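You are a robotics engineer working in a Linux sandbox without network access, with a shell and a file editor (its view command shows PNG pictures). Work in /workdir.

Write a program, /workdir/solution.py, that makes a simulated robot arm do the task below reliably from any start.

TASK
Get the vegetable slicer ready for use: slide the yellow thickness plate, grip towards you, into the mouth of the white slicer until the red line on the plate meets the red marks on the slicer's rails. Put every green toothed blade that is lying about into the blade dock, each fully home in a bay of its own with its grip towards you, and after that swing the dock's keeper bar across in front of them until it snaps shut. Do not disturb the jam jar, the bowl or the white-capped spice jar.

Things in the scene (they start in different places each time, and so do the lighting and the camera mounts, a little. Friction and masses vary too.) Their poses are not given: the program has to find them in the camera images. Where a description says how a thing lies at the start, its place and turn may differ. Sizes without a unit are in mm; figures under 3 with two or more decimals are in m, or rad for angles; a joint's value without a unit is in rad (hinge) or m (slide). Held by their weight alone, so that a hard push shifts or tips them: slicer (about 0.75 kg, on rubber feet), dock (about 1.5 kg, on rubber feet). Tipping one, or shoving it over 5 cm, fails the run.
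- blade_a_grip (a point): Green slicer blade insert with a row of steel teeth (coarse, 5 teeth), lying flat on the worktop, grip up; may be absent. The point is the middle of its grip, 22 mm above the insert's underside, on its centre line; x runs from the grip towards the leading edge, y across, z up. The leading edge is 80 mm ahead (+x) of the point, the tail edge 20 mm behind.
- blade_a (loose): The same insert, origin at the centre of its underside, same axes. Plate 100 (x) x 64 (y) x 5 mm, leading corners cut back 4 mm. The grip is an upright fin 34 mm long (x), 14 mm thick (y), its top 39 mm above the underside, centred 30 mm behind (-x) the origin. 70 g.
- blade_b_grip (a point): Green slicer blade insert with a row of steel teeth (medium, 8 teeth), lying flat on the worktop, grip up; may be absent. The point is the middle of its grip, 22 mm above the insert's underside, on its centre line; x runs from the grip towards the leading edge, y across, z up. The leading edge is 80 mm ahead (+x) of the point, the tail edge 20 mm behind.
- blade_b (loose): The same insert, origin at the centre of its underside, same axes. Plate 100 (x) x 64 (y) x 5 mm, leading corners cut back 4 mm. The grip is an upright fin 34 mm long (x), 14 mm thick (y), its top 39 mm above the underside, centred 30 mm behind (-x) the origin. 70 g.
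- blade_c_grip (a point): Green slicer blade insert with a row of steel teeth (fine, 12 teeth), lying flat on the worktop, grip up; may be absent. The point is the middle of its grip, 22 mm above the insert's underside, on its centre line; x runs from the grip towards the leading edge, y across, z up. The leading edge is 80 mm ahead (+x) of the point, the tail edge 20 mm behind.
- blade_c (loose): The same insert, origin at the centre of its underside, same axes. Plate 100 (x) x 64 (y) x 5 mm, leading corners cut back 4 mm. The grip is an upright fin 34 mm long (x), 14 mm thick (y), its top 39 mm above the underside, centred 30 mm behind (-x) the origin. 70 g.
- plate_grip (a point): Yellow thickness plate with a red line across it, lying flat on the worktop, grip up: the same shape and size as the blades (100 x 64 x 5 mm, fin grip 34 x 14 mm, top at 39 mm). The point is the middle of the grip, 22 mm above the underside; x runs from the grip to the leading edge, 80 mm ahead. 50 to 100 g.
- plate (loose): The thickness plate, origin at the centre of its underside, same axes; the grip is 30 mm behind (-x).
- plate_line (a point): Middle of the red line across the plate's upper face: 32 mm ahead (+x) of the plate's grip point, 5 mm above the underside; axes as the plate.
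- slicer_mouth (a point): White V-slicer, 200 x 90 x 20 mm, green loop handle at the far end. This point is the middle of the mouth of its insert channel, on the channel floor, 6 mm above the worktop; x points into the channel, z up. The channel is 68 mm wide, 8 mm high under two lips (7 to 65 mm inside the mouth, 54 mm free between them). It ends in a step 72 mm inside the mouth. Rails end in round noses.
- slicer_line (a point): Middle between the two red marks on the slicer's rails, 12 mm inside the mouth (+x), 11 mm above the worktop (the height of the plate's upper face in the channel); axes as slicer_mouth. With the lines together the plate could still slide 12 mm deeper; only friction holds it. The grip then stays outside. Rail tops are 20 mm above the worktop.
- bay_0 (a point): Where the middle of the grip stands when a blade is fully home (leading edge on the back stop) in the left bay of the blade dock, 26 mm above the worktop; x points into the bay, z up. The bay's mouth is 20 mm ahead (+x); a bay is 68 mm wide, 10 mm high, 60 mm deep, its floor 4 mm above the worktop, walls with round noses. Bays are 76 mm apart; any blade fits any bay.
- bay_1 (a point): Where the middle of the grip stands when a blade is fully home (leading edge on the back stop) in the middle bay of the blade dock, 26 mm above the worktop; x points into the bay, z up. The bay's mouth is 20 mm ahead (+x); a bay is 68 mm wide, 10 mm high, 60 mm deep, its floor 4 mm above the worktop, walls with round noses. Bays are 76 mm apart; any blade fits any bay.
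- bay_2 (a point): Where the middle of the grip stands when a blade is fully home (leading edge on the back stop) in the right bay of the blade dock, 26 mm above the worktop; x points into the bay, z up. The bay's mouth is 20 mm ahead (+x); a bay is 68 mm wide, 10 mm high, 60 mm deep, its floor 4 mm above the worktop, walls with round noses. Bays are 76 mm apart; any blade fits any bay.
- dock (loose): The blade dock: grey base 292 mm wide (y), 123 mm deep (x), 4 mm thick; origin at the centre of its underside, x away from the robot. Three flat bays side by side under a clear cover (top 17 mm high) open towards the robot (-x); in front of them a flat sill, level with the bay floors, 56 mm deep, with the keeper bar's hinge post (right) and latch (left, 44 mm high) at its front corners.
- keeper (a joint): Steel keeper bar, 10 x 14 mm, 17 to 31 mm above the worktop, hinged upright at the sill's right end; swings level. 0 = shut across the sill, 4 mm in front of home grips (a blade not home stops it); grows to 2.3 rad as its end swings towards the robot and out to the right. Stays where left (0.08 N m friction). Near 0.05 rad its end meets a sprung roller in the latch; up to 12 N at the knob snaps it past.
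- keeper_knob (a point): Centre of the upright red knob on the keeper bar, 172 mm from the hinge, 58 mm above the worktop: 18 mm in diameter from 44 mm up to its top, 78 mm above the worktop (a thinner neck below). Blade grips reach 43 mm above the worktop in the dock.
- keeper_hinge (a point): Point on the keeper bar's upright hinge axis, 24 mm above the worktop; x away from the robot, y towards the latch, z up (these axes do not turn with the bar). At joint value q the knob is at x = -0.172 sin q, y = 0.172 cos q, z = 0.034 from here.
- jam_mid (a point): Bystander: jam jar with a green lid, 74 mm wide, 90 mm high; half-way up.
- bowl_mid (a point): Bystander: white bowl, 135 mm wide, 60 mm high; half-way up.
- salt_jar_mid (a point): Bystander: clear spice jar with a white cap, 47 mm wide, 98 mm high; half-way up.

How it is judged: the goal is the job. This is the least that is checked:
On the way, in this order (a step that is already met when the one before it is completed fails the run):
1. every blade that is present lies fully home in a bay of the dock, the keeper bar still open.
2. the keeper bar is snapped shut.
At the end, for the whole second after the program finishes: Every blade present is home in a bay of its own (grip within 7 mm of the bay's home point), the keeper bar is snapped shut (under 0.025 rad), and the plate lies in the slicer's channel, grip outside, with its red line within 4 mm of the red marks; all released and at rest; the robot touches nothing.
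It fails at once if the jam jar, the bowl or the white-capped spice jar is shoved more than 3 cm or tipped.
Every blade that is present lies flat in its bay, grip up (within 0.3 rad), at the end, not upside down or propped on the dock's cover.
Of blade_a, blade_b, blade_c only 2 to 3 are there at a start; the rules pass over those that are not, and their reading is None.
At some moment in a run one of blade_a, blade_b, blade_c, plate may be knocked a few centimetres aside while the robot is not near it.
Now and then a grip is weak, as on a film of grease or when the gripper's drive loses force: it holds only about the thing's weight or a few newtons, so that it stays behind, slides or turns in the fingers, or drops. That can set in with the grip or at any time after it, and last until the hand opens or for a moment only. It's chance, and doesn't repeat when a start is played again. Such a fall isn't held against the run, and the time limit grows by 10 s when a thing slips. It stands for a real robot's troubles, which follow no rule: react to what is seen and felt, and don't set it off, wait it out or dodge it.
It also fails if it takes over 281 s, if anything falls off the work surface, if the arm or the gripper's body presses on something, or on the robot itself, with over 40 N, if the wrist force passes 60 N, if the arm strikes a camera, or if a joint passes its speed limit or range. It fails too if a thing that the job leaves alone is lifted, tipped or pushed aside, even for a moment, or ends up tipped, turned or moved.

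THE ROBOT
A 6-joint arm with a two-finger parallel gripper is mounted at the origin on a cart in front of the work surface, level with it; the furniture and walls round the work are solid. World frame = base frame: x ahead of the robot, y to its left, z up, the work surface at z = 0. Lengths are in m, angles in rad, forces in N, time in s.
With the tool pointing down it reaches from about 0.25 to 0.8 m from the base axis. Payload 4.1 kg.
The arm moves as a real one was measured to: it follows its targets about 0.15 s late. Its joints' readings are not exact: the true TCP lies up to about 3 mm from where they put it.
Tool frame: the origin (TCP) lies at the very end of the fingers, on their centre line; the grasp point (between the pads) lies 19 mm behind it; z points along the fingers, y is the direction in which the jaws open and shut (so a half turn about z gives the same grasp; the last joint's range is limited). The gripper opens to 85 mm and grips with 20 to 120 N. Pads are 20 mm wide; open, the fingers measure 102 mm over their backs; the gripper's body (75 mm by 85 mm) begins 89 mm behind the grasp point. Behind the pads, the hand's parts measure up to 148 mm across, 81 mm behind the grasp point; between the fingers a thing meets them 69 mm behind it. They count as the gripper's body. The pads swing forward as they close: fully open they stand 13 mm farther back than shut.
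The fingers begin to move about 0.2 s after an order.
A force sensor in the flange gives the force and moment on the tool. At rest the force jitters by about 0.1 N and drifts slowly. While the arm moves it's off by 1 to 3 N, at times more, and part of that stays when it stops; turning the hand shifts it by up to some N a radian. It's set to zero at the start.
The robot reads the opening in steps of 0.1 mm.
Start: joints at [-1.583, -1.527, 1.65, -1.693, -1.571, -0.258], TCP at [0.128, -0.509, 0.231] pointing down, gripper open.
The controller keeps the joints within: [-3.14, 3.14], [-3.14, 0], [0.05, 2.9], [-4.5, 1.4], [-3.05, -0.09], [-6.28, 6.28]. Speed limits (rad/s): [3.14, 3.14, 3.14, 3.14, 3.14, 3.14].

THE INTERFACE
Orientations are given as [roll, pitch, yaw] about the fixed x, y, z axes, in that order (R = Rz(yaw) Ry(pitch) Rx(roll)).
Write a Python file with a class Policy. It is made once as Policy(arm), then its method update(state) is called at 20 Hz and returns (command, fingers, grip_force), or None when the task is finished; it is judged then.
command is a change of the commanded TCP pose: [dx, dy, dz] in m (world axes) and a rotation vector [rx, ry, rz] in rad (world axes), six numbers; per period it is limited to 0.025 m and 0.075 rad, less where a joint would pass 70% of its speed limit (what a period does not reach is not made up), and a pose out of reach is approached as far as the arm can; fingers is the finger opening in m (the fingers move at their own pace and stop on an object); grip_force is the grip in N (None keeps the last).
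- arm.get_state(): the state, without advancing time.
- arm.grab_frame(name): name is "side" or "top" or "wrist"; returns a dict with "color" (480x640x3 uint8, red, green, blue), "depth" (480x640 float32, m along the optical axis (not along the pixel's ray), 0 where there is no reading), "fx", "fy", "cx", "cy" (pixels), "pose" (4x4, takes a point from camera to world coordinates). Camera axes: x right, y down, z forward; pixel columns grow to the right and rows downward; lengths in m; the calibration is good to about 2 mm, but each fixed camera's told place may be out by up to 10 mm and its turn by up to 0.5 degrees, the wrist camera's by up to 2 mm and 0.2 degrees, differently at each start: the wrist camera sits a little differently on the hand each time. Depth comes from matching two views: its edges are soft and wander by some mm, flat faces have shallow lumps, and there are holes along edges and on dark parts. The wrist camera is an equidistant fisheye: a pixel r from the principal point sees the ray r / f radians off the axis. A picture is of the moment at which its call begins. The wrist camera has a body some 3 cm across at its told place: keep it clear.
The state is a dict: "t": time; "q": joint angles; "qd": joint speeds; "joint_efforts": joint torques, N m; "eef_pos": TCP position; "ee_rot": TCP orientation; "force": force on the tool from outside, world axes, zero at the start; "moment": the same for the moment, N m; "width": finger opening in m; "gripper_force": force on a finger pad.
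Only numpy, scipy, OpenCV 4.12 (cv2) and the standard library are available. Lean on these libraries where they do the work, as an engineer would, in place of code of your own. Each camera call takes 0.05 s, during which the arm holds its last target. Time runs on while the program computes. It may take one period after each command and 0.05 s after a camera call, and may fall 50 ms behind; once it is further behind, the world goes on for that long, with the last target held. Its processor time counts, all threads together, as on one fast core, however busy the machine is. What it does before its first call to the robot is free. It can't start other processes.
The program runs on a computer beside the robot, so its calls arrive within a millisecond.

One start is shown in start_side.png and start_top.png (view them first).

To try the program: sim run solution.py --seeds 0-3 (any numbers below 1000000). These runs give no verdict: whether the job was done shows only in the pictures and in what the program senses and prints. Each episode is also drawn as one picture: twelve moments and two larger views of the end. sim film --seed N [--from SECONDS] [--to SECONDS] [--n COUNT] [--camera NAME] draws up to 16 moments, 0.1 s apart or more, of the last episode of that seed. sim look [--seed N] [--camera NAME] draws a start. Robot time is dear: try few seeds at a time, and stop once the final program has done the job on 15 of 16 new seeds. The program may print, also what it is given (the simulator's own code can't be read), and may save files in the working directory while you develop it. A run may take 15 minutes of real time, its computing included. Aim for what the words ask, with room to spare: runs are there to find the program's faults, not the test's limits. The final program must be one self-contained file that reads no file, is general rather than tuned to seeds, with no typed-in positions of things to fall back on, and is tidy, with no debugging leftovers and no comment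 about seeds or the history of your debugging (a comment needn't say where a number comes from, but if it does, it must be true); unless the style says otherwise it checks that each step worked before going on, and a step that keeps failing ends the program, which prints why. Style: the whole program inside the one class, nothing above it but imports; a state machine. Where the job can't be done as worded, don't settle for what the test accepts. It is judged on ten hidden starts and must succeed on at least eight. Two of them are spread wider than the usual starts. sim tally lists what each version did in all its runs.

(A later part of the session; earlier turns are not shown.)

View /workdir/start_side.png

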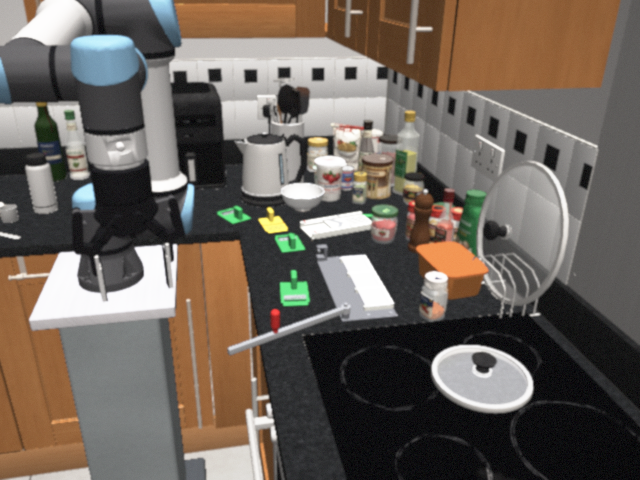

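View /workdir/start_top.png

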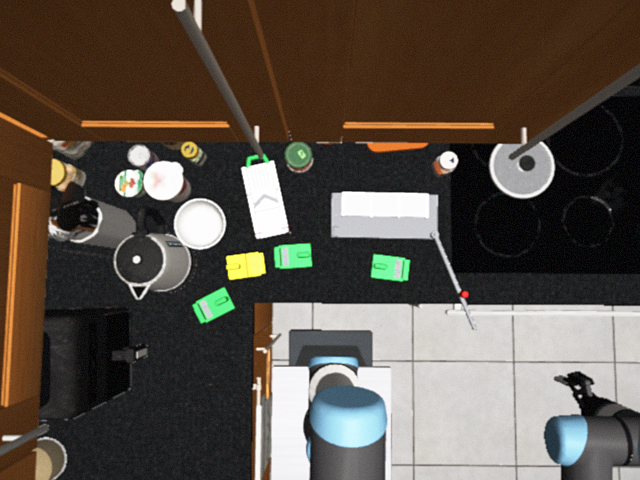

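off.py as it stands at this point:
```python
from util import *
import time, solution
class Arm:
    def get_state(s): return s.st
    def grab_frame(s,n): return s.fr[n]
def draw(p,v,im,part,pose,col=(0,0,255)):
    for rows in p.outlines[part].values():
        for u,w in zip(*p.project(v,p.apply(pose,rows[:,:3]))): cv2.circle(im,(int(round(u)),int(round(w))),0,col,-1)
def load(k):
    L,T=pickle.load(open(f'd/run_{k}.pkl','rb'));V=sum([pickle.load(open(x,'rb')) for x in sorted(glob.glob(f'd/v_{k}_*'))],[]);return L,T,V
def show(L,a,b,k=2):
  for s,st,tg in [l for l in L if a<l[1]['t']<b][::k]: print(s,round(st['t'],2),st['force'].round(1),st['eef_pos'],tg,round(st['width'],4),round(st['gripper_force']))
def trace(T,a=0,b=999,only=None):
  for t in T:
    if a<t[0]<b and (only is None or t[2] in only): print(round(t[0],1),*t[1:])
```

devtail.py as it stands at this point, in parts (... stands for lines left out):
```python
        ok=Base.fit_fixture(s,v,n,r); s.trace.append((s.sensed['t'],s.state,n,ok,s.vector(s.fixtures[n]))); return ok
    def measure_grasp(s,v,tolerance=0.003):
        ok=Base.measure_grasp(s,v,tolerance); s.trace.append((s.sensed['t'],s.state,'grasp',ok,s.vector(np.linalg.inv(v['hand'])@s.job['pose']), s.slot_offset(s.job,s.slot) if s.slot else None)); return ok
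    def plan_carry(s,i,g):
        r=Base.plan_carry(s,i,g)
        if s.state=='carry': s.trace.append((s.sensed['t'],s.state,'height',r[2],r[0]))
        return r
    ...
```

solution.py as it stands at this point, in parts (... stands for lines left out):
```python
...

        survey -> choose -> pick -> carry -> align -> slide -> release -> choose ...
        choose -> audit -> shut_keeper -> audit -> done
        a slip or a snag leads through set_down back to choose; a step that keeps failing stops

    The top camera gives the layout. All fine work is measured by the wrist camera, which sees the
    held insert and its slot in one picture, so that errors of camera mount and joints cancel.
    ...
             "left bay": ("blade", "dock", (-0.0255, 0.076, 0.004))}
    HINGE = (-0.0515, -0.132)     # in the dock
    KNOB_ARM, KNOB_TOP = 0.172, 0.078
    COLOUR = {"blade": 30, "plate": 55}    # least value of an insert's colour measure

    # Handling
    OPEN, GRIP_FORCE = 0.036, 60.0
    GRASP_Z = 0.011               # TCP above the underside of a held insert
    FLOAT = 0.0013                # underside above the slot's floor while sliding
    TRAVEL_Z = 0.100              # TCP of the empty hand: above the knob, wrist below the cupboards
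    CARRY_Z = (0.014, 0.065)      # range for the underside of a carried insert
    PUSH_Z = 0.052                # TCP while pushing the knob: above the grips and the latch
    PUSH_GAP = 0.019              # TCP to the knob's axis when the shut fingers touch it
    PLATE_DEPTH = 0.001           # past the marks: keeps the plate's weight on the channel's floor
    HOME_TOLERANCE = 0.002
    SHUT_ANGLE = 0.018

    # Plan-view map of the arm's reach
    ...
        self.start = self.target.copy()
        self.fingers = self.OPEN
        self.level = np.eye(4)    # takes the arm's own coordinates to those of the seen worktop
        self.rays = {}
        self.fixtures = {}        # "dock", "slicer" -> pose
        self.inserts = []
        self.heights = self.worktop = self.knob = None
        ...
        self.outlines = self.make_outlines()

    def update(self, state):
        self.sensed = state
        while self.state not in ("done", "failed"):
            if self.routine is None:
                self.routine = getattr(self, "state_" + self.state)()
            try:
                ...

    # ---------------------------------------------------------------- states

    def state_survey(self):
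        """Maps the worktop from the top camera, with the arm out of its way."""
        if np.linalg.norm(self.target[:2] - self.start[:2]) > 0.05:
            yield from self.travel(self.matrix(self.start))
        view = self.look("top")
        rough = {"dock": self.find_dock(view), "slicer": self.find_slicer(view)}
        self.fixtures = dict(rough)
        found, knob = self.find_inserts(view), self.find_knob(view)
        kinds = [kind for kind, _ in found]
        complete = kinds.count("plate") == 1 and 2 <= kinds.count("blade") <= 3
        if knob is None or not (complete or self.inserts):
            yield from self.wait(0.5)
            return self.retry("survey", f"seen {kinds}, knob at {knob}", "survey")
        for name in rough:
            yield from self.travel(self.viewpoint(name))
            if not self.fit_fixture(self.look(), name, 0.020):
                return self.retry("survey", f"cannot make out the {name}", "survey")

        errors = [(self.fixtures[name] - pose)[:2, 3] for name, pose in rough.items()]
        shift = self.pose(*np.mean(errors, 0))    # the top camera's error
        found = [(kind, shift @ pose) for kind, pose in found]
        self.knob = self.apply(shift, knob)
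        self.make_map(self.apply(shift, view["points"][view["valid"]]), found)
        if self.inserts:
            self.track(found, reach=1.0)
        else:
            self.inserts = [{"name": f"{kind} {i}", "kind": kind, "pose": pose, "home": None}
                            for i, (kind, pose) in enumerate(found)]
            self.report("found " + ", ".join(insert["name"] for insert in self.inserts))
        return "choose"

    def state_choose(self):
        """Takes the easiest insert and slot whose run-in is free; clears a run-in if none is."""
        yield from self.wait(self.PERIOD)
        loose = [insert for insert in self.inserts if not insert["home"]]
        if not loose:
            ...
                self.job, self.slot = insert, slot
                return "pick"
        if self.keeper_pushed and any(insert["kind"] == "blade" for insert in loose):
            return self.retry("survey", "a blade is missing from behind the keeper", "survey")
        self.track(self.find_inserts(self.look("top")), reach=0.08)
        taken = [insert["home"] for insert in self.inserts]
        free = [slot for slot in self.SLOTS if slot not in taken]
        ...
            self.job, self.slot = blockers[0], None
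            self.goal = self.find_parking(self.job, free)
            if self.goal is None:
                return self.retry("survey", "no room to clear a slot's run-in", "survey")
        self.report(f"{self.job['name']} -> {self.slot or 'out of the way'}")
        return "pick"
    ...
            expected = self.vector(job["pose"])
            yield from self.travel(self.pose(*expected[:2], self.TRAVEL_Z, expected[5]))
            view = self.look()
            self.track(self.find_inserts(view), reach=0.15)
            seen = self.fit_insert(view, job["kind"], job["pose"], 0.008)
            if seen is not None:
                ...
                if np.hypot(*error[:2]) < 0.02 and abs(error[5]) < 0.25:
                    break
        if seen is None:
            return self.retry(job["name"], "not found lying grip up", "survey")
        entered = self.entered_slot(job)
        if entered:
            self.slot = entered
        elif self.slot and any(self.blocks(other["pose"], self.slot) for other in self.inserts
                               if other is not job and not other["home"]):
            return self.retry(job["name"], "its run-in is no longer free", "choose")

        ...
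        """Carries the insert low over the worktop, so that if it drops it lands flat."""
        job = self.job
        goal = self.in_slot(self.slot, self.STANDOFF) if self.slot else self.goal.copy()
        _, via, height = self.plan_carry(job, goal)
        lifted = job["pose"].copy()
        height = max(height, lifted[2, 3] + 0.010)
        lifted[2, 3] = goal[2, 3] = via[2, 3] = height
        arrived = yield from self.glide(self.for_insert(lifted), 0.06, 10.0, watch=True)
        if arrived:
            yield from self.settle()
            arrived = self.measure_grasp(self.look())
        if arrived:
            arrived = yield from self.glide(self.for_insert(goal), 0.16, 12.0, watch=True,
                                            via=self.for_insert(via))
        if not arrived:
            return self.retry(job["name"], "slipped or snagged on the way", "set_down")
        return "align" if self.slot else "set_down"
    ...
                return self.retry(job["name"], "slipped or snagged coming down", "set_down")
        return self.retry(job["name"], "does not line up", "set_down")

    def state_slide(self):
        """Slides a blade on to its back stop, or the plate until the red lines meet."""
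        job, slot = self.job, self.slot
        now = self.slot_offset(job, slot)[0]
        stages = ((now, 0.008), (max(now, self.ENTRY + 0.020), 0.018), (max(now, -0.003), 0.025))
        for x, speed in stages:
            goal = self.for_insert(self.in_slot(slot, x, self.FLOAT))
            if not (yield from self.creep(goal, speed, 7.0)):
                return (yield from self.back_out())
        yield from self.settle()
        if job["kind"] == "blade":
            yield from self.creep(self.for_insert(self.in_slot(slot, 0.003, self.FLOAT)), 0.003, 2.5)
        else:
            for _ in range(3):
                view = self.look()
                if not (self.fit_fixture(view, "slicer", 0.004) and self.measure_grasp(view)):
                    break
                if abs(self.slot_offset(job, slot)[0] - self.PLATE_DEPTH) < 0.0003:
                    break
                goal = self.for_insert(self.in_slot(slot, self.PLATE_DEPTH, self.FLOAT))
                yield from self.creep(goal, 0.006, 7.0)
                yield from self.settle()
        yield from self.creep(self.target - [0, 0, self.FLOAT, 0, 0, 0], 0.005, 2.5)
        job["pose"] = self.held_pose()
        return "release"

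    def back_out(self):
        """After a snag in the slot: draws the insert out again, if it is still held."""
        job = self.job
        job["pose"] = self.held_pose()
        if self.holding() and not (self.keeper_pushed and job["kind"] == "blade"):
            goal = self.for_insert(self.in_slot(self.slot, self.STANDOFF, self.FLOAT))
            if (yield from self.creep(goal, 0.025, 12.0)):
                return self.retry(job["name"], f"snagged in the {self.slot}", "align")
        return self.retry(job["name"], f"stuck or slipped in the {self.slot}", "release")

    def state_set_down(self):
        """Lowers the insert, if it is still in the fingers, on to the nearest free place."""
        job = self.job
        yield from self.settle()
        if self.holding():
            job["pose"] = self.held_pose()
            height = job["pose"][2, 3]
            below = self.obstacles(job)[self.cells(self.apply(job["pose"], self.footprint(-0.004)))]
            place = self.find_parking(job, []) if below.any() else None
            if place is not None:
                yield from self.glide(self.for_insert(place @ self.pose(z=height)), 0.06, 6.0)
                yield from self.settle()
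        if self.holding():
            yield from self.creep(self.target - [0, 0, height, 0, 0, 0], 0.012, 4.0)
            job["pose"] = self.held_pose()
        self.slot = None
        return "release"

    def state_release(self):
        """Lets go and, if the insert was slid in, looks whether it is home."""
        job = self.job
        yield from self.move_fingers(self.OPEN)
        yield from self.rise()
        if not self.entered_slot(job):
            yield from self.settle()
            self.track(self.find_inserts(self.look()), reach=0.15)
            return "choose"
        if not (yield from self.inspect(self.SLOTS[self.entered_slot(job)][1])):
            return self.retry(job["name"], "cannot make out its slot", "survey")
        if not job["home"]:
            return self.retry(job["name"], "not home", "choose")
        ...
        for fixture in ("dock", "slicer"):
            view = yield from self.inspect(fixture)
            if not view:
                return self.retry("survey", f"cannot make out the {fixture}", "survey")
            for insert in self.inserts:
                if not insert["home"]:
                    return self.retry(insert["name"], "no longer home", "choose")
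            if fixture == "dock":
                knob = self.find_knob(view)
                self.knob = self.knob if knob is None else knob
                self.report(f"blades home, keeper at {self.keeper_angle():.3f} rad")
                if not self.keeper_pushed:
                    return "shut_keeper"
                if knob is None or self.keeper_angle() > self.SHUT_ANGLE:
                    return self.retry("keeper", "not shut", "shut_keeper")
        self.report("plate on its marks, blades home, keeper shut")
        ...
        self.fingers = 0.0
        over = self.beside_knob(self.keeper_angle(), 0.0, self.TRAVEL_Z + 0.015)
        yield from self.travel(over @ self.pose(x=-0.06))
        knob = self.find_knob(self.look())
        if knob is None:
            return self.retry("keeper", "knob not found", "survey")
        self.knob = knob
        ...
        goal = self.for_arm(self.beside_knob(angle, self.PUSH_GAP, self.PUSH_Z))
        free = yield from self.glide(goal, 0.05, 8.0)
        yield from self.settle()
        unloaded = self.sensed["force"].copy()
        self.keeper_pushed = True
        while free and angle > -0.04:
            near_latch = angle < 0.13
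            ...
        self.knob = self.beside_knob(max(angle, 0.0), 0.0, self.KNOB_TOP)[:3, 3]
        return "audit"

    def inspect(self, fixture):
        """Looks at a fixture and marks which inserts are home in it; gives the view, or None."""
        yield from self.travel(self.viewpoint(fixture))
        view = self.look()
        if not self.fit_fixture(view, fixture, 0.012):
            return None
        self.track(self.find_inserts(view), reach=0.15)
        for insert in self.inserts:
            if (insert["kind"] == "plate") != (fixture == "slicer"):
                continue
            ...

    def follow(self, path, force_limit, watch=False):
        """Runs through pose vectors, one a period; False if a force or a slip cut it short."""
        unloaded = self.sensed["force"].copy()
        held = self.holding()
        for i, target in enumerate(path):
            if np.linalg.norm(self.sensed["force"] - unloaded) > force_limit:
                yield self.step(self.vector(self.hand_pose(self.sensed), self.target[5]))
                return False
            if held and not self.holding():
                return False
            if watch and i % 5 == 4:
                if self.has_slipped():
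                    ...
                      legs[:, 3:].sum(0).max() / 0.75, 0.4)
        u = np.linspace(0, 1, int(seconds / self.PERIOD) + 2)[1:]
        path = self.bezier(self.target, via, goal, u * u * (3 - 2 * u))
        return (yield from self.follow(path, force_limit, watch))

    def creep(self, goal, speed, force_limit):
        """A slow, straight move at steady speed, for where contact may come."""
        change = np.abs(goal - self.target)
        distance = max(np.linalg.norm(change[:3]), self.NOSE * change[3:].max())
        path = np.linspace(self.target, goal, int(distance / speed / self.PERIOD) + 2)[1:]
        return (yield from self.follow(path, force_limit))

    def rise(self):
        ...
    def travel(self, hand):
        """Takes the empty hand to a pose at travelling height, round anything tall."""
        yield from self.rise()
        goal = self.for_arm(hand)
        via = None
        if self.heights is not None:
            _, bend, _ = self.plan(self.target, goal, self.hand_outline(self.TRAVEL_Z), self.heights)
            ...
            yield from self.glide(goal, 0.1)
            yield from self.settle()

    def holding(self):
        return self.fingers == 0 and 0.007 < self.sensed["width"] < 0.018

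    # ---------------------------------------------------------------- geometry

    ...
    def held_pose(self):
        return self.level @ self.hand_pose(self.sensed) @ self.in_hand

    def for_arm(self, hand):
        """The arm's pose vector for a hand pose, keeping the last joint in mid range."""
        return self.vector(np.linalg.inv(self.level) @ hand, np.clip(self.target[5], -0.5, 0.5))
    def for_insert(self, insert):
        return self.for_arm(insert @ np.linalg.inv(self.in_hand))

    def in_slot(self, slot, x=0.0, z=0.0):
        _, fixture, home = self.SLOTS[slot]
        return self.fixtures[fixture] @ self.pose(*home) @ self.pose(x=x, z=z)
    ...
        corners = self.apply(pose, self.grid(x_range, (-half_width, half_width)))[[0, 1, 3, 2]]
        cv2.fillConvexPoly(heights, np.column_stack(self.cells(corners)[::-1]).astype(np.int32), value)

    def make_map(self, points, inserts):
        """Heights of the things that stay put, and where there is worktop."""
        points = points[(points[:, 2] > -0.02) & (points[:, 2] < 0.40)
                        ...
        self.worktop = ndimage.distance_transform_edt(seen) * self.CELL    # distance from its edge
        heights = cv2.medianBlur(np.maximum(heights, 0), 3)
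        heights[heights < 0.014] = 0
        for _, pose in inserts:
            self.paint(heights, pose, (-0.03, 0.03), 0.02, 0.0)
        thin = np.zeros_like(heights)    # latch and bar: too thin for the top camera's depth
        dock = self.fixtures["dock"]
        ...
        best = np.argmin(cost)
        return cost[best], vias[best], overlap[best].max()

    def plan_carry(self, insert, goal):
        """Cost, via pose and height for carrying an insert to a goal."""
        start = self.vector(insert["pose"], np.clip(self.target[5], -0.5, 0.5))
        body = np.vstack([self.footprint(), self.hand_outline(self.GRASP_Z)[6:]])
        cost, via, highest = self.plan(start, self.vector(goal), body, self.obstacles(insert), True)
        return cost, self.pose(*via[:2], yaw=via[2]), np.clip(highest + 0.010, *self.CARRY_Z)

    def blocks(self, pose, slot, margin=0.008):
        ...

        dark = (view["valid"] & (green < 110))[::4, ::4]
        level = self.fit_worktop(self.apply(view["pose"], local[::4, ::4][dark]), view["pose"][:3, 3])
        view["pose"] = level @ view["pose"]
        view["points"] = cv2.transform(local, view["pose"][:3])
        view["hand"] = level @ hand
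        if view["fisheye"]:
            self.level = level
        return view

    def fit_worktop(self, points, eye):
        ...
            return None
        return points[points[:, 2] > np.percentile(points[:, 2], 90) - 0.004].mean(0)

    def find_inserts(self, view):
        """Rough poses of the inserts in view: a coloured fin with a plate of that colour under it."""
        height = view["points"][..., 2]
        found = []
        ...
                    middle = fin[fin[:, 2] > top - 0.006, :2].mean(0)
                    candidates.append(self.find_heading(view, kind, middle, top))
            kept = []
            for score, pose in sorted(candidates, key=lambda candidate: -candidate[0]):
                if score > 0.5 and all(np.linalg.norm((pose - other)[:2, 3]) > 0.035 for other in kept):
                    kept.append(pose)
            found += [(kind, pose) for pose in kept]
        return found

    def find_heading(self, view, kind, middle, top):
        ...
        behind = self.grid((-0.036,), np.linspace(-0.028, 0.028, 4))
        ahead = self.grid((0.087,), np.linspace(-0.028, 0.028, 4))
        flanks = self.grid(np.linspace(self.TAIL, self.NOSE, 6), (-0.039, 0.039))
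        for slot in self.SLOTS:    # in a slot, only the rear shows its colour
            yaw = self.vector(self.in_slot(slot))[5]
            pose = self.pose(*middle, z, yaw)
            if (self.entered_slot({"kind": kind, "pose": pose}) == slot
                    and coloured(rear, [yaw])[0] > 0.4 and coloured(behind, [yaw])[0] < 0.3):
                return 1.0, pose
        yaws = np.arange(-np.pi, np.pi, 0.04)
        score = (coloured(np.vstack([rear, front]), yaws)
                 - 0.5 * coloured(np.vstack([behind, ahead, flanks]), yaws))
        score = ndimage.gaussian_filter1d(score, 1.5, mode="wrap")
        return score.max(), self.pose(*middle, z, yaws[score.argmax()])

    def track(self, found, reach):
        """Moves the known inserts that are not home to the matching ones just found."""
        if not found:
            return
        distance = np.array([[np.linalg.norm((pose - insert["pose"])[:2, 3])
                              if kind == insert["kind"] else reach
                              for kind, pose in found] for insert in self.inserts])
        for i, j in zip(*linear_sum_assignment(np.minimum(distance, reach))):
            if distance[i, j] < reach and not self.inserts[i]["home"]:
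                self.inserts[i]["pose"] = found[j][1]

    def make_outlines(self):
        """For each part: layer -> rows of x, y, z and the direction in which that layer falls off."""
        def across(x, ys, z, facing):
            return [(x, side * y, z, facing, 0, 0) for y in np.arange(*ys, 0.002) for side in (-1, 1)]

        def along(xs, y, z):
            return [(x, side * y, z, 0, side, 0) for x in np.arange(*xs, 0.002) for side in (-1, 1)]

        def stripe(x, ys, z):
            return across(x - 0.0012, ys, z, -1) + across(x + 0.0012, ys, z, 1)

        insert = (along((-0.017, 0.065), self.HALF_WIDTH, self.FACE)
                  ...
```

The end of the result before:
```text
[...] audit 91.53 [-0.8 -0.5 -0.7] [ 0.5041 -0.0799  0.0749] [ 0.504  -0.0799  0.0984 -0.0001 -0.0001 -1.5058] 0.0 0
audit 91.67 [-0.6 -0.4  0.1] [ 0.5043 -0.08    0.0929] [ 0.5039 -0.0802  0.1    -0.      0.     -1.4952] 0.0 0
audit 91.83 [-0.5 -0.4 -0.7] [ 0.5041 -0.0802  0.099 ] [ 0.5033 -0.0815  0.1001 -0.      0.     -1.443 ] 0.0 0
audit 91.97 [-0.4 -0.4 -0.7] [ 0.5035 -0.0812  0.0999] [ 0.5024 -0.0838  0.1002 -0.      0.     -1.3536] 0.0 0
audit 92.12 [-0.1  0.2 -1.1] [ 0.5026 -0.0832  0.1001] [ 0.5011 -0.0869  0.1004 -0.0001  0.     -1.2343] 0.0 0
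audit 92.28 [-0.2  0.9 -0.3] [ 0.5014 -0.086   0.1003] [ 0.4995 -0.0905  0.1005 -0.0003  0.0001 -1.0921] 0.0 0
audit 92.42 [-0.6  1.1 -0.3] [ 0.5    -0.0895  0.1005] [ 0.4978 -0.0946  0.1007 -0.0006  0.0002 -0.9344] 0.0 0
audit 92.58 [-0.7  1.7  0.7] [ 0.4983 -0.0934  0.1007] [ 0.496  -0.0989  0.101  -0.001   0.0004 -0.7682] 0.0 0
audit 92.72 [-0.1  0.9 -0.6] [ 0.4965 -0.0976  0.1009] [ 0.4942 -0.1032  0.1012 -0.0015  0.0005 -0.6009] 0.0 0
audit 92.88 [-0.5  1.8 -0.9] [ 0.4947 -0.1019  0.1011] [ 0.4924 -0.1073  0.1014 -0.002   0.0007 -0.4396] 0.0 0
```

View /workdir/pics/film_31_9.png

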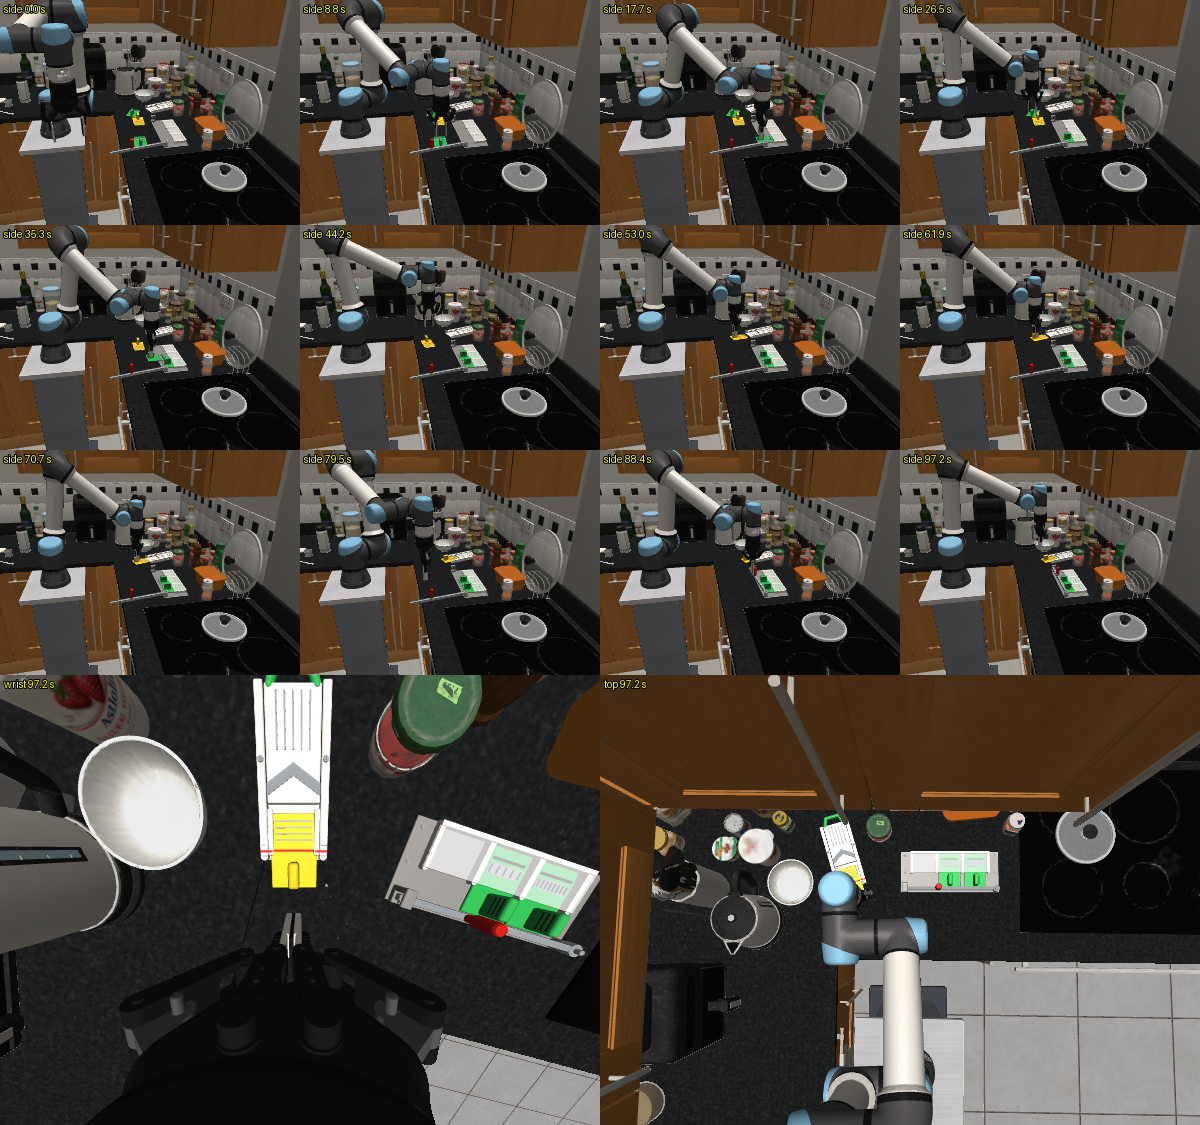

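```bash
cd /workdir; python3 - <<'E'
s=open('solution.py').read()
def rep(a,b,n=1):
    global s
    assert s.count(a)>=1,a
    s=s.replace(a,b)
def cut(a,b,new):
    global s
    i=s.index(a);j=s.index(b,i);s=s[:i]+new+s[j:]
rep('''        a slip or a snag leads through set_down back to choose; a step that keeps failing stops
''','''
    A slip or a snag leads through set_down and release back to choose, a lost insert through
    search. A step that keeps failing ends the program.
''')
rep("    PUSH_Z = 0.052                # TCP while pushing the knob: above the grips and the latch\n    PUSH_GAP = 0.019 ","    PUSH_Z = 0.056                # TCP while pushing the knob\n    PUSH_GAP = 0.017 ")
rep("HOME_TOLERANCE = 0.002\n","SNAG_FORCE = 3.0              # less than it takes to shove the slicer\n    HOME_TOLERANCE = 0.0025\n")
rep('''        self.rays = {}
''','''        self.top_shift = np.eye(4)    # takes the top camera's coordinates to the wrist camera's
        self.mean_force = np.zeros(3)
        self.rays = {}
''')
rep('''        self.sensed = state
''','''        self.sensed = state
        self.mean_force = 0.7 * self.mean_force + 0.3 * state["force"]
''')
cut('    def state_survey','    def state_choose','''    def state_survey(self):
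        """Maps the worktop from the top camera, then looks at dock and slicer from close by."""
        yield from self.park()
        view = self.look("top")
        rough = {"dock": self.find_dock(view), "slicer": self.find_slicer(view)}
        self.fixtures = dict(rough)
        found, knob = self.find_inserts(view), self.find_knob(view)
        kinds = [kind for kind, _, _ in found]
        if knob is None or kinds.count("plate") != 1 or not 2 <= kinds.count("blade") <= 3:
            yield from self.wait(0.5)
            return self.retry("scene", f"seen {kinds}, knob at {knob}", "survey")
        for name in rough:
            yield from self.travel(self.viewpoint(name))
            if not self.fit_fixture(self.look(), name, 0.020):
                return self.retry("scene", f"cannot make out the {name}", "survey")

        errors = [(self.fixtures[name] - pose)[:2, 3] for name, pose in rough.items()]
        self.top_shift = self.pose(*np.mean(errors, 0))
        self.knob = self.apply(self.top_shift, knob)
        self.inserts = [{"name": f"{kind} {i}", "kind": kind, "pose": self.top_shift @ pose, "home": None}
                        for i, (kind, pose, _) in enumerate(found, 1)]
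        self.make_map(self.apply(self.top_shift, view["points"][view["valid"]]))
        self.report("found " + ", ".join(insert["name"] for insert in self.inserts))
        return "choose"

    def state_search(self):
        """Looks for what was lost from the top camera, with the arm out of its way."""
        yield from self.park()
        view = self.look("top")
        self.track(view, reach=1.0)
        self.update_knob(view)
        return "choose"

''')
rep('self.retry("survey", "a blade is missing from behind the keeper", "survey")','self.retry("scene", "a blade is missing from behind the keeper", "search")')
rep('self.track(self.find_inserts(self.look("top")), reach=0.08)','self.track(self.look("top"), reach=0.08)')
rep('self.retry("survey", "no room to clear a slot\'s run-in", "survey")','self.retry("scene", "no room to clear a slot\'s run-in", "search")')
rep('self.track(self.find_inserts(view), reach=0.15)','self.track(view, reach=0.15)')
rep('self.track(self.find_inserts(self.look()), reach=0.15)','self.track(self.look(), reach=0.15)')
rep('"not found lying grip up", "survey"','"not found lying grip up", "search"')
rep('''any(self.blocks(other["pose"], self.slot) for other in self.inserts
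                               if other is not job and not other["home"]):''','''any(self.blocks(other["pose"], self.slot, 0.002)
                               for other in self.inserts if other is not job and not other["home"]):''')
rep('self.retry(job["name"], "cannot make out its slot", "survey")','self.retry(job["name"], "cannot make out its slot", "choose")')
rep('self.retry("survey", f"cannot make out the {fixture}", "survey")','self.retry("scene", f"cannot make out the {fixture}", "audit")')
rep('''                knob = self.find_knob(view)
                self.knob = self.knob if knob is None else knob
''','''                knob_seen = self.update_knob(view)
''')
rep("if knob is None or self.keeper_angle() > self.SHUT_ANGLE:","if not knob_seen or self.keeper_angle() > self.SHUT_ANGLE:")
rep('''        _, via, height = self.plan_carry(job, goal)
        lifted = job["pose"].copy()
        height = max(height, lifted[2, 3] + 0.010)
        lifted[2, 3] = goal[2, 3] = via[2, 3] = height
''','''        _, via, height = self.plan_carry(job, goal, self.target[5])
        lifted = job["pose"].copy()
        lifted[2, 3] = goal[2, 3] = height = max(height, lifted[2, 3] + 0.010)
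''')
rep('''            arrived = yield from self.glide(self.for_insert(goal), 0.16, 12.0, watch=True,
                                            via=self.for_insert(via))
''','''            via = self.for_insert(self.pose(*via[:2], height, via[2]), via[2])
            arrived = yield from self.glide(self.for_insert(goal, 0.0), 0.16, 12.0, via, watch=True)
''')
cut('    def state_slide','    def state_set_down','''    def state_slide(self):
        """Slides a blade on to its back stop, or the plate until the red lines meet."""
        job, slot = self.job, self.slot
        is_plate = job["kind"] == "plate"

        def slide_to(x, speed, force_limit=self.SNAG_FORCE):
            goal = self.for_insert(self.in_slot(slot, x, self.FLOAT))
            return (yield from self.creep(goal, speed, force_limit, watch=is_plate))

        def plate_near(x, tolerance):
            view = self.look()
            return (self.fit_fixture(view, "slicer", 0.012) and self.measure_grasp(view)
                    and abs(self.slot_offset(job, slot)[0] - x) < tolerance)

        x = self.slot_offset(job, slot)[0]
        free = yield from slide_to(x, 0.008, 8.0)
        if free and x < self.ENTRY + 0.016:
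            free = yield from slide_to(self.ENTRY + 0.016, 0.015)
            if free and is_plate:
                yield from self.settle()
                free = plate_near(self.ENTRY + 0.016, 0.003)
        if free:
            free = yield from slide_to(self.PLATE_DEPTH if is_plate else max(x, -0.003), 0.025)
        if not free:
            return "back_out"
        yield from self.settle()
        if not is_plate:
            yield from slide_to(0.003, 0.003, 2.5)
        elif not plate_near(self.PLATE_DEPTH, 0.0004):
            yield from slide_to(self.PLATE_DEPTH, 0.006)
            yield from self.settle()
        yield from self.creep(self.target - [0, 0, self.FLOAT, 0, 0, 0], 0.004, 2.5)
        job["pose"] = self.held_pose()
        return "release"

    def state_back_out(self):
        """After a snag in the slot: draws the insert out again if it is still firmly held."""
        job = self.job
        yield from self.settle()
        job["pose"] = self.held_pose()
        if job["kind"] == "plate":
            movable = self.measure_grasp(self.look())
        else:
            movable = not self.keeper_pushed
        if movable and self.holding() and not self.weak_grip():
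            x = self.slot_offset(job, self.slot)[0]
            for x, limit in ((x - 0.003, 10.0), (self.STANDOFF, self.SNAG_FORCE)):
                goal = self.for_insert(self.in_slot(self.slot, x, self.FLOAT))
                drawn = yield from self.creep(goal, 0.02, limit)
                yield from self.settle()
            if drawn:
                return self.retry(job["name"], f"snagged at the {self.slot}", "align")
            job["pose"] = self.held_pose()
        return self.retry(job["name"], f"slipped or stuck at the {self.slot}", "release")

''')
cut('        knob = self.find_knob(self.look())\n','    def inspect','''        if not self.update_knob(self.look()):
            return self.retry("keeper", "knob not found", "search")
        angle = self.keeper_angle() + 0.08
        yield from self.travel(self.beside_knob(angle, self.PUSH_GAP, self.TRAVEL_Z))
        height = self.PUSH_Z
        goal = self.for_arm(self.beside_knob(angle, self.PUSH_GAP, height))
        free = yield from self.glide(goal, 0.05, 8.0)
        yield from self.settle()
        self.keeper_pushed = True
        unloaded, peak, snapped = self.mean_force, 0.0, False
        while free and angle > -0.04:
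            push = np.linalg.norm((self.sensed["force"] - unloaded)[:2])
            if angle > 0.11:
                angle -= np.clip(1.5 * (angle - 0.08), 0.05, 0.45) * self.PERIOD
                unloaded = 0.95 * unloaded + 0.05 * self.sensed["force"]
                free = push < 8.0
            else:    # at the latch: slowly, and bearing down a little to keep the dock in place
                angle -= 0.03 * self.PERIOD
                height -= 0.002 * self.PERIOD
                peak = max(peak, push)
                snapped = snapped or (peak > 4.0 and push < 0.4 * peak)
                free = push < (max(3.0, 0.45 * peak) if snapped else 16.0)
            yield self.step(self.for_arm(self.beside_knob(angle, self.PUSH_GAP, height)))
        yield from self.glide(self.for_arm(self.beside_knob(angle + 0.08, self.PUSH_GAP, height)), 0.06)
        self.knob = self.beside_knob(max(angle, 0.0), 0.0, self.KNOB_TOP)[:3, 3]
        return "audit"

''')
cut('        self.track(view, reach=0.15)\n        for insert in self.inserts:\n            if (insert["kind"]','    # ------','''        ours = [insert for insert in self.inserts if (insert["kind"] == "plate") == (fixture == "slicer")]
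        for insert in ours:
            insert["home"] = None
        self.track(view, reach=0.15)
        for insert in filter(self.entered_slot, ours):
            seen = self.fit_insert(view, insert["kind"], insert["pose"], 0.005)
            if seen is not None:
                insert["pose"] = seen
                slot = self.entered_slot(insert)
                if slot and abs(self.slot_offset(insert, slot)[0]) < self.HOME_TOLERANCE:
                    insert["home"] = slot
        return view

''')
rep('''        unloaded = self.sensed["force"].copy()
        held = self.holding()''','''        unloaded, held = self.mean_force, self.holding()''')
rep('''            if held and not self.holding():
''','''            if (held and not self.holding()) or (watch and self.weak_grip()):
''')
rep("def creep(self, goal, speed, force_limit):","def creep(self, goal, speed, force_limit, watch=False):")
rep("return (yield from self.follow(path, force_limit))","return (yield from self.follow(path, force_limit, watch))")
rep("        goal = self.for_arm(hand)\n","        goal = self.for_arm(hand, 0.0)\n")
rep('''    def holding(self):
        return self.fingers == 0 and 0.007 < self.sensed["width"] < 0.018
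''','''    def park(self):
        if np.linalg.norm(self.target[:2] - self.start[:2]) > 0.05:
            yield from self.travel(self.matrix(self.start))

    def holding(self):
        return self.fingers == 0 and 0.007 < self.sensed["width"] < 0.018

    def weak_grip(self):
        return self.sensed["gripper_force"] < self.GRIP_FORCE / 3
''')
cut('    def for_arm','    def in_slot','''    def for_arm(self, hand, yaw_near=None):
        """The arm's pose vector for a hand pose; by default with the least turn of the hand."""
        yaw_near = self.target[5] if yaw_near is None else yaw_near
        return self.vector(np.linalg.inv(self.level) @ hand, yaw_near)

    def for_insert(self, insert, yaw_near=None):
        return self.for_arm(insert @ np.linalg.inv(self.in_hand), yaw_near)

''')
rep("def make_map(self, points, inserts):","def make_map(self, points):")
rep('''        for _, pose in inserts:
            self.paint(heights, pose,''','''        for insert in self.inserts:
            self.paint(heights, insert["pose"],''')
rep('''    def plan_carry(self, insert, goal):
        """Cost, via pose and height for carrying an insert to a goal."""
        start = self.vector(insert["pose"], np.clip(self.target[5], -0.5, 0.5))''','''    def plan_carry(self, insert, goal, yaw_near=0.0):
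        """Cost, via (x, y, yaw) and height for carrying an insert to a goal."""
        start = self.vector(insert["pose"], yaw_near)''')
rep("return cost, self.pose(*via[:2], yaw=via[2]), np.clip","return cost, via, np.clip")
rep('''        view["pose"] = level @ view["pose"]
        view["points"] = cv2.transform(local, view["pose"][:3])
        view["hand"] = level @ hand
        if view["fisheye"]:
            self.level = level
''','''        if camera == "wrist":
            self.level, view["hand"] = level, level @ hand
        else:
            level = self.top_shift @ level
        view["pose"] = level @ view["pose"]
        view["points"] = cv2.transform(local, view["pose"][:3])
''')
rep('''    def find_inserts(self, view):
        """Rough poses of the inserts in view: a coloured fin with a plate of that colour under it."""''','''    def update_knob(self, view):
        knob = self.find_knob(view)
        if knob is not None:
            self.knob = knob
        return knob is not None

    def find_inserts(self, view):
        """Kind, rough pose and score of each coloured fin that stands on a plate of its colour."""''')
cut('            kept = []\n','        return found','''            for score, pose in sorted(candidates, key=lambda candidate: -candidate[0]):
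                if score > 0.5 and all(np.linalg.norm((pose - other)[:2, 3]) > 0.03 for _, other, _ in found):
                    found.append((kind, pose, score))
''')
cut('        for slot in self.SLOTS:    # in a slot','    def make_outlines','''        yaws = np.arange(-np.pi, np.pi, 0.04)
        score = (coloured(np.vstack([rear, front]), yaws)
                 - 0.5 * coloured(np.vstack([behind, ahead, flanks]), yaws))
        score = ndimage.gaussian_filter1d(score, 1.5, mode="wrap")
        if kind == "blade" and score.max() < self.CLEAR_SCORE:    # the dock's cover hides the colour
            yaw = self.vector(self.fixtures["dock"])[5]
            docked = self.pose(*middle, z, yaw)
            if (self.entered_slot({"kind": kind, "pose": docked})
                    and coloured(rear, [yaw])[0] > 0.4 and coloured(behind, [yaw])[0] < 0.3):
                return self.CLEAR_SCORE, docked
        return score.max(), self.pose(*middle, z, yaws[score.argmax()])

    def track(self, view, reach):
        """Updates the inserts that are not home; a poor sighting counts only for the one sought."""
        found = self.find_inserts(view)
        if not found:
            return
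        distance = np.array([[np.linalg.norm((pose - insert["pose"])[:2, 3])
                              if kind == insert["kind"] else reach
                              for kind, pose, _ in found] for insert in self.inserts])
        for i, j in zip(*linear_sum_assignment(np.minimum(distance, reach))):
            insert, (_, pose, score) = self.inserts[i], found[j]
            if distance[i, j] < reach and not insert["home"]:
                if score >= self.CLEAR_SCORE or insert is self.job:
                    insert["pose"] = pose

''')
rep('''    # least value of an insert's colour measure
''','''    # least value of an insert's colour measure
    CLEAR_SCORE = 0.75            # of a sighting in which the whole insert shows
''')
open('solution.py','w').write(s)
s=open('devtail.py').read()
s=s.replace("def plan_carry(s,i,g):","def plan_carry(s,i,g,y=0.0):").replace("plan_carry(s,i,g)","plan_carry(s,i,g,y)")
open('devtail.py','w').write(s)
E
cat > t3.py <<'E'
from off import *
for x in sorted(glob.glob('d/start*')):
    a=Arm();a.st,a.fr=pickle.load(open(x,'rb'));p=solution.Policy(a)
    v=p.look('top');p.fixtures=dict(dock=p.find_dock(v),slicer=p.find_slicer(v));f=p.find_inserts(v);p.knob=p.find_knob(v)
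    P=v['points'];n=[int((v['valid']&(v[k]>p.COLOUR[k])&(P[...,2]>0.024)&(np.linalg.norm(P[...,:2]-T[:2,3],axis=2)<0.025)).sum()) for k,T,_ in f]
    p.inserts=[dict(name=k+str(i),kind=k,pose=T,home=None) for i,(k,T,_) in enumerate(f)];p.make_map(P[v['valid']]);p.look=lambda c:v;p.report=lambda t:0
    out=[]
    for it in range(8):
        g=p.state_choose()
        try:
            while 1: next(g)
        except StopIteration as e: r=e.value
        p.track=lambda *a,**k:0
        if r!='pick': break
        goal=p.in_slot(p.slot,p.STANDOFF) if p.slot else p.goal
        c,via,h=p.plan_carry(p.job,goal);out.append(f"{p.job['name'][0]}>{(p.slot or 'PARK')[:4]} {h*1000:.0f}")
        p.job['pose']=p.in_slot(p.slot) if p.slot else goal;p.job['home']=p.slot
    print(np.round([s for _,_,s in f],2),n,out,r)
E
python3 t3.py
```

```text
[0.99 0.98 0.98 0.99] [42, 49, 62, 50] ['b>left 14', 'p>chan 14', 'b>righ 14', 'b>midd 14'] audit
[0.99 0.98 0.97] [53, 56, 50] ['p>chan 14', 'b>righ 14', 'b>midd 14'] audit
[0.99 0.99 0.98 0.99] [69, 52, 54, 39] ['b>righ 14', 'b>midd 54', 'p>chan 14', 'b>left 14'] audit
[0.99 0.99 0.98 0.99] [58, 56, 49, 63] ['b>righ 14', 'b>midd 14', 'b>left 53', 'p>chan 14'] audit
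[0.99 0.97 0.95 0.99] [78, 56, 48, 49] ['b>left 14', 'p>chan 53', 'b>righ 14', 'b>midd 18'] audit
[0.99 0.97 0.95 0.99] [60, 60, 63, 51] ['b>righ 14', 'p>chan 30', 'b>midd 14', 'b>left 54'] audit
[0.99 0.98 0.98 0.98] [58, 57, 65, 54] ['b>righ 14', 'b>midd 18', 'p>chan 14', 'b>left 25'] audit
[0.99 0.99 0.98 0.96] [48, 63, 48, 52] ['p>chan 14', 'b>righ 14', 'b>midd 14', 'b>left 14'] audit
[0.99 0.98 0.92 0.98] [42, 43, 52, 46] ['p>chan 14', 'b>righ 14', 'b>midd 14', 'b>left 65'] audit
[0.99 0.98 0.98] [37, 46, 36] ['b>righ 14', 'b>midd 53', 'p>chan 14'] audit
[0.99 0.98 0.92 0.99] [53, 53, 61, 48] ['p>chan 14', 'b>righ 14', 'b>midd 14', 'b>left 14'] audit
[0.99 0.99 0.98] [48, 49, 48] ['b>PARK 14', 'p>chan 54', 'b>righ 14', 'b>midd 14'] audit
[0.99 0.98 0.98 0.99] [52, 53, 45, 45] ['b>righ 14', 'b>midd 14', 'b>left 14', 'p>chan 65'] audit
[0.99 0.99 0.97 0.99] [39, 55, 50, 47] ['b>righ 14', 'b>midd 14', 'p>chan 46', 'b>left 14'] audit
[0.99 0.99 0.99 0.99] [46, 53, 48, 62] ['b>righ 14', 'b>midd 14', 'b>left 14', 'p>chan 14'] audit
[0.99 0.99 0.99] [54, 47, 74] ['b>righ 14', 'b>midd 14', 'p>chan 65'] audit
[0.99 0.99 0.98] [64, 50, 56] ['b>left 14', 'p>chan 14', 'b>righ 14'] audit
[0.99 0.99 0.97 0.96] [63, 48, 57, 51] ['p>chan 14', 'b>righ 14', 'b>midd 14', 'b>left 14'] audit
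[0.99 0.99 0.99] [49, 55, 64] ['p>chan 14', 'b>righ 14', 'b>midd 14'] audit
[0.99 0.99 0.95 0.99] [50, 55, 51, 49] ['b>left 14', 'b>PARK 14', 'p>chan 53', 'b>righ 14', 'b>midd 14'] audit
[0.99 0.98 0.98] [44, 73, 53] ['b>left 14', 'p>chan 14', 'b>righ 65'] audit
[0.99 0.99 0.97 0.99] [56, 45, 51, 49] ['b>righ 14', 'b>midd 14', 'b>left 14', 'p>chan 14'] audit
[0.99 0.97 0.97 0.99] [43, 53, 64, 68] ['b>left 14', 'b>PARK 14', 'p>chan 14', 'b>righ 14', 'b>midd 14'] audit
[0.99 0.99 0.99] [58, 61, 53] ['b>righ 14', 'p>chan 57', 'b>midd 14'] audit
[0.99 0.96 0.97] [44, 52, 43] ['b>midd 14', 'b>left 14', 'p>chan 59'] audit
[0.99 0.99 0.99] [52, 62, 61] ['p>chan 14', 'b>righ 14', 'b>midd 14'] audit
[0.99 0.96 0.98] [54, 54, 47] ['b>left 14', 'p>chan 14', 'b>righ 14'] audit
[0.99 0.98 0.95 0.99] [64, 49, 49, 51] ['p>chan 14', 'b>righ 14', 'b>midd 14', 'b>left 14'] audit
```

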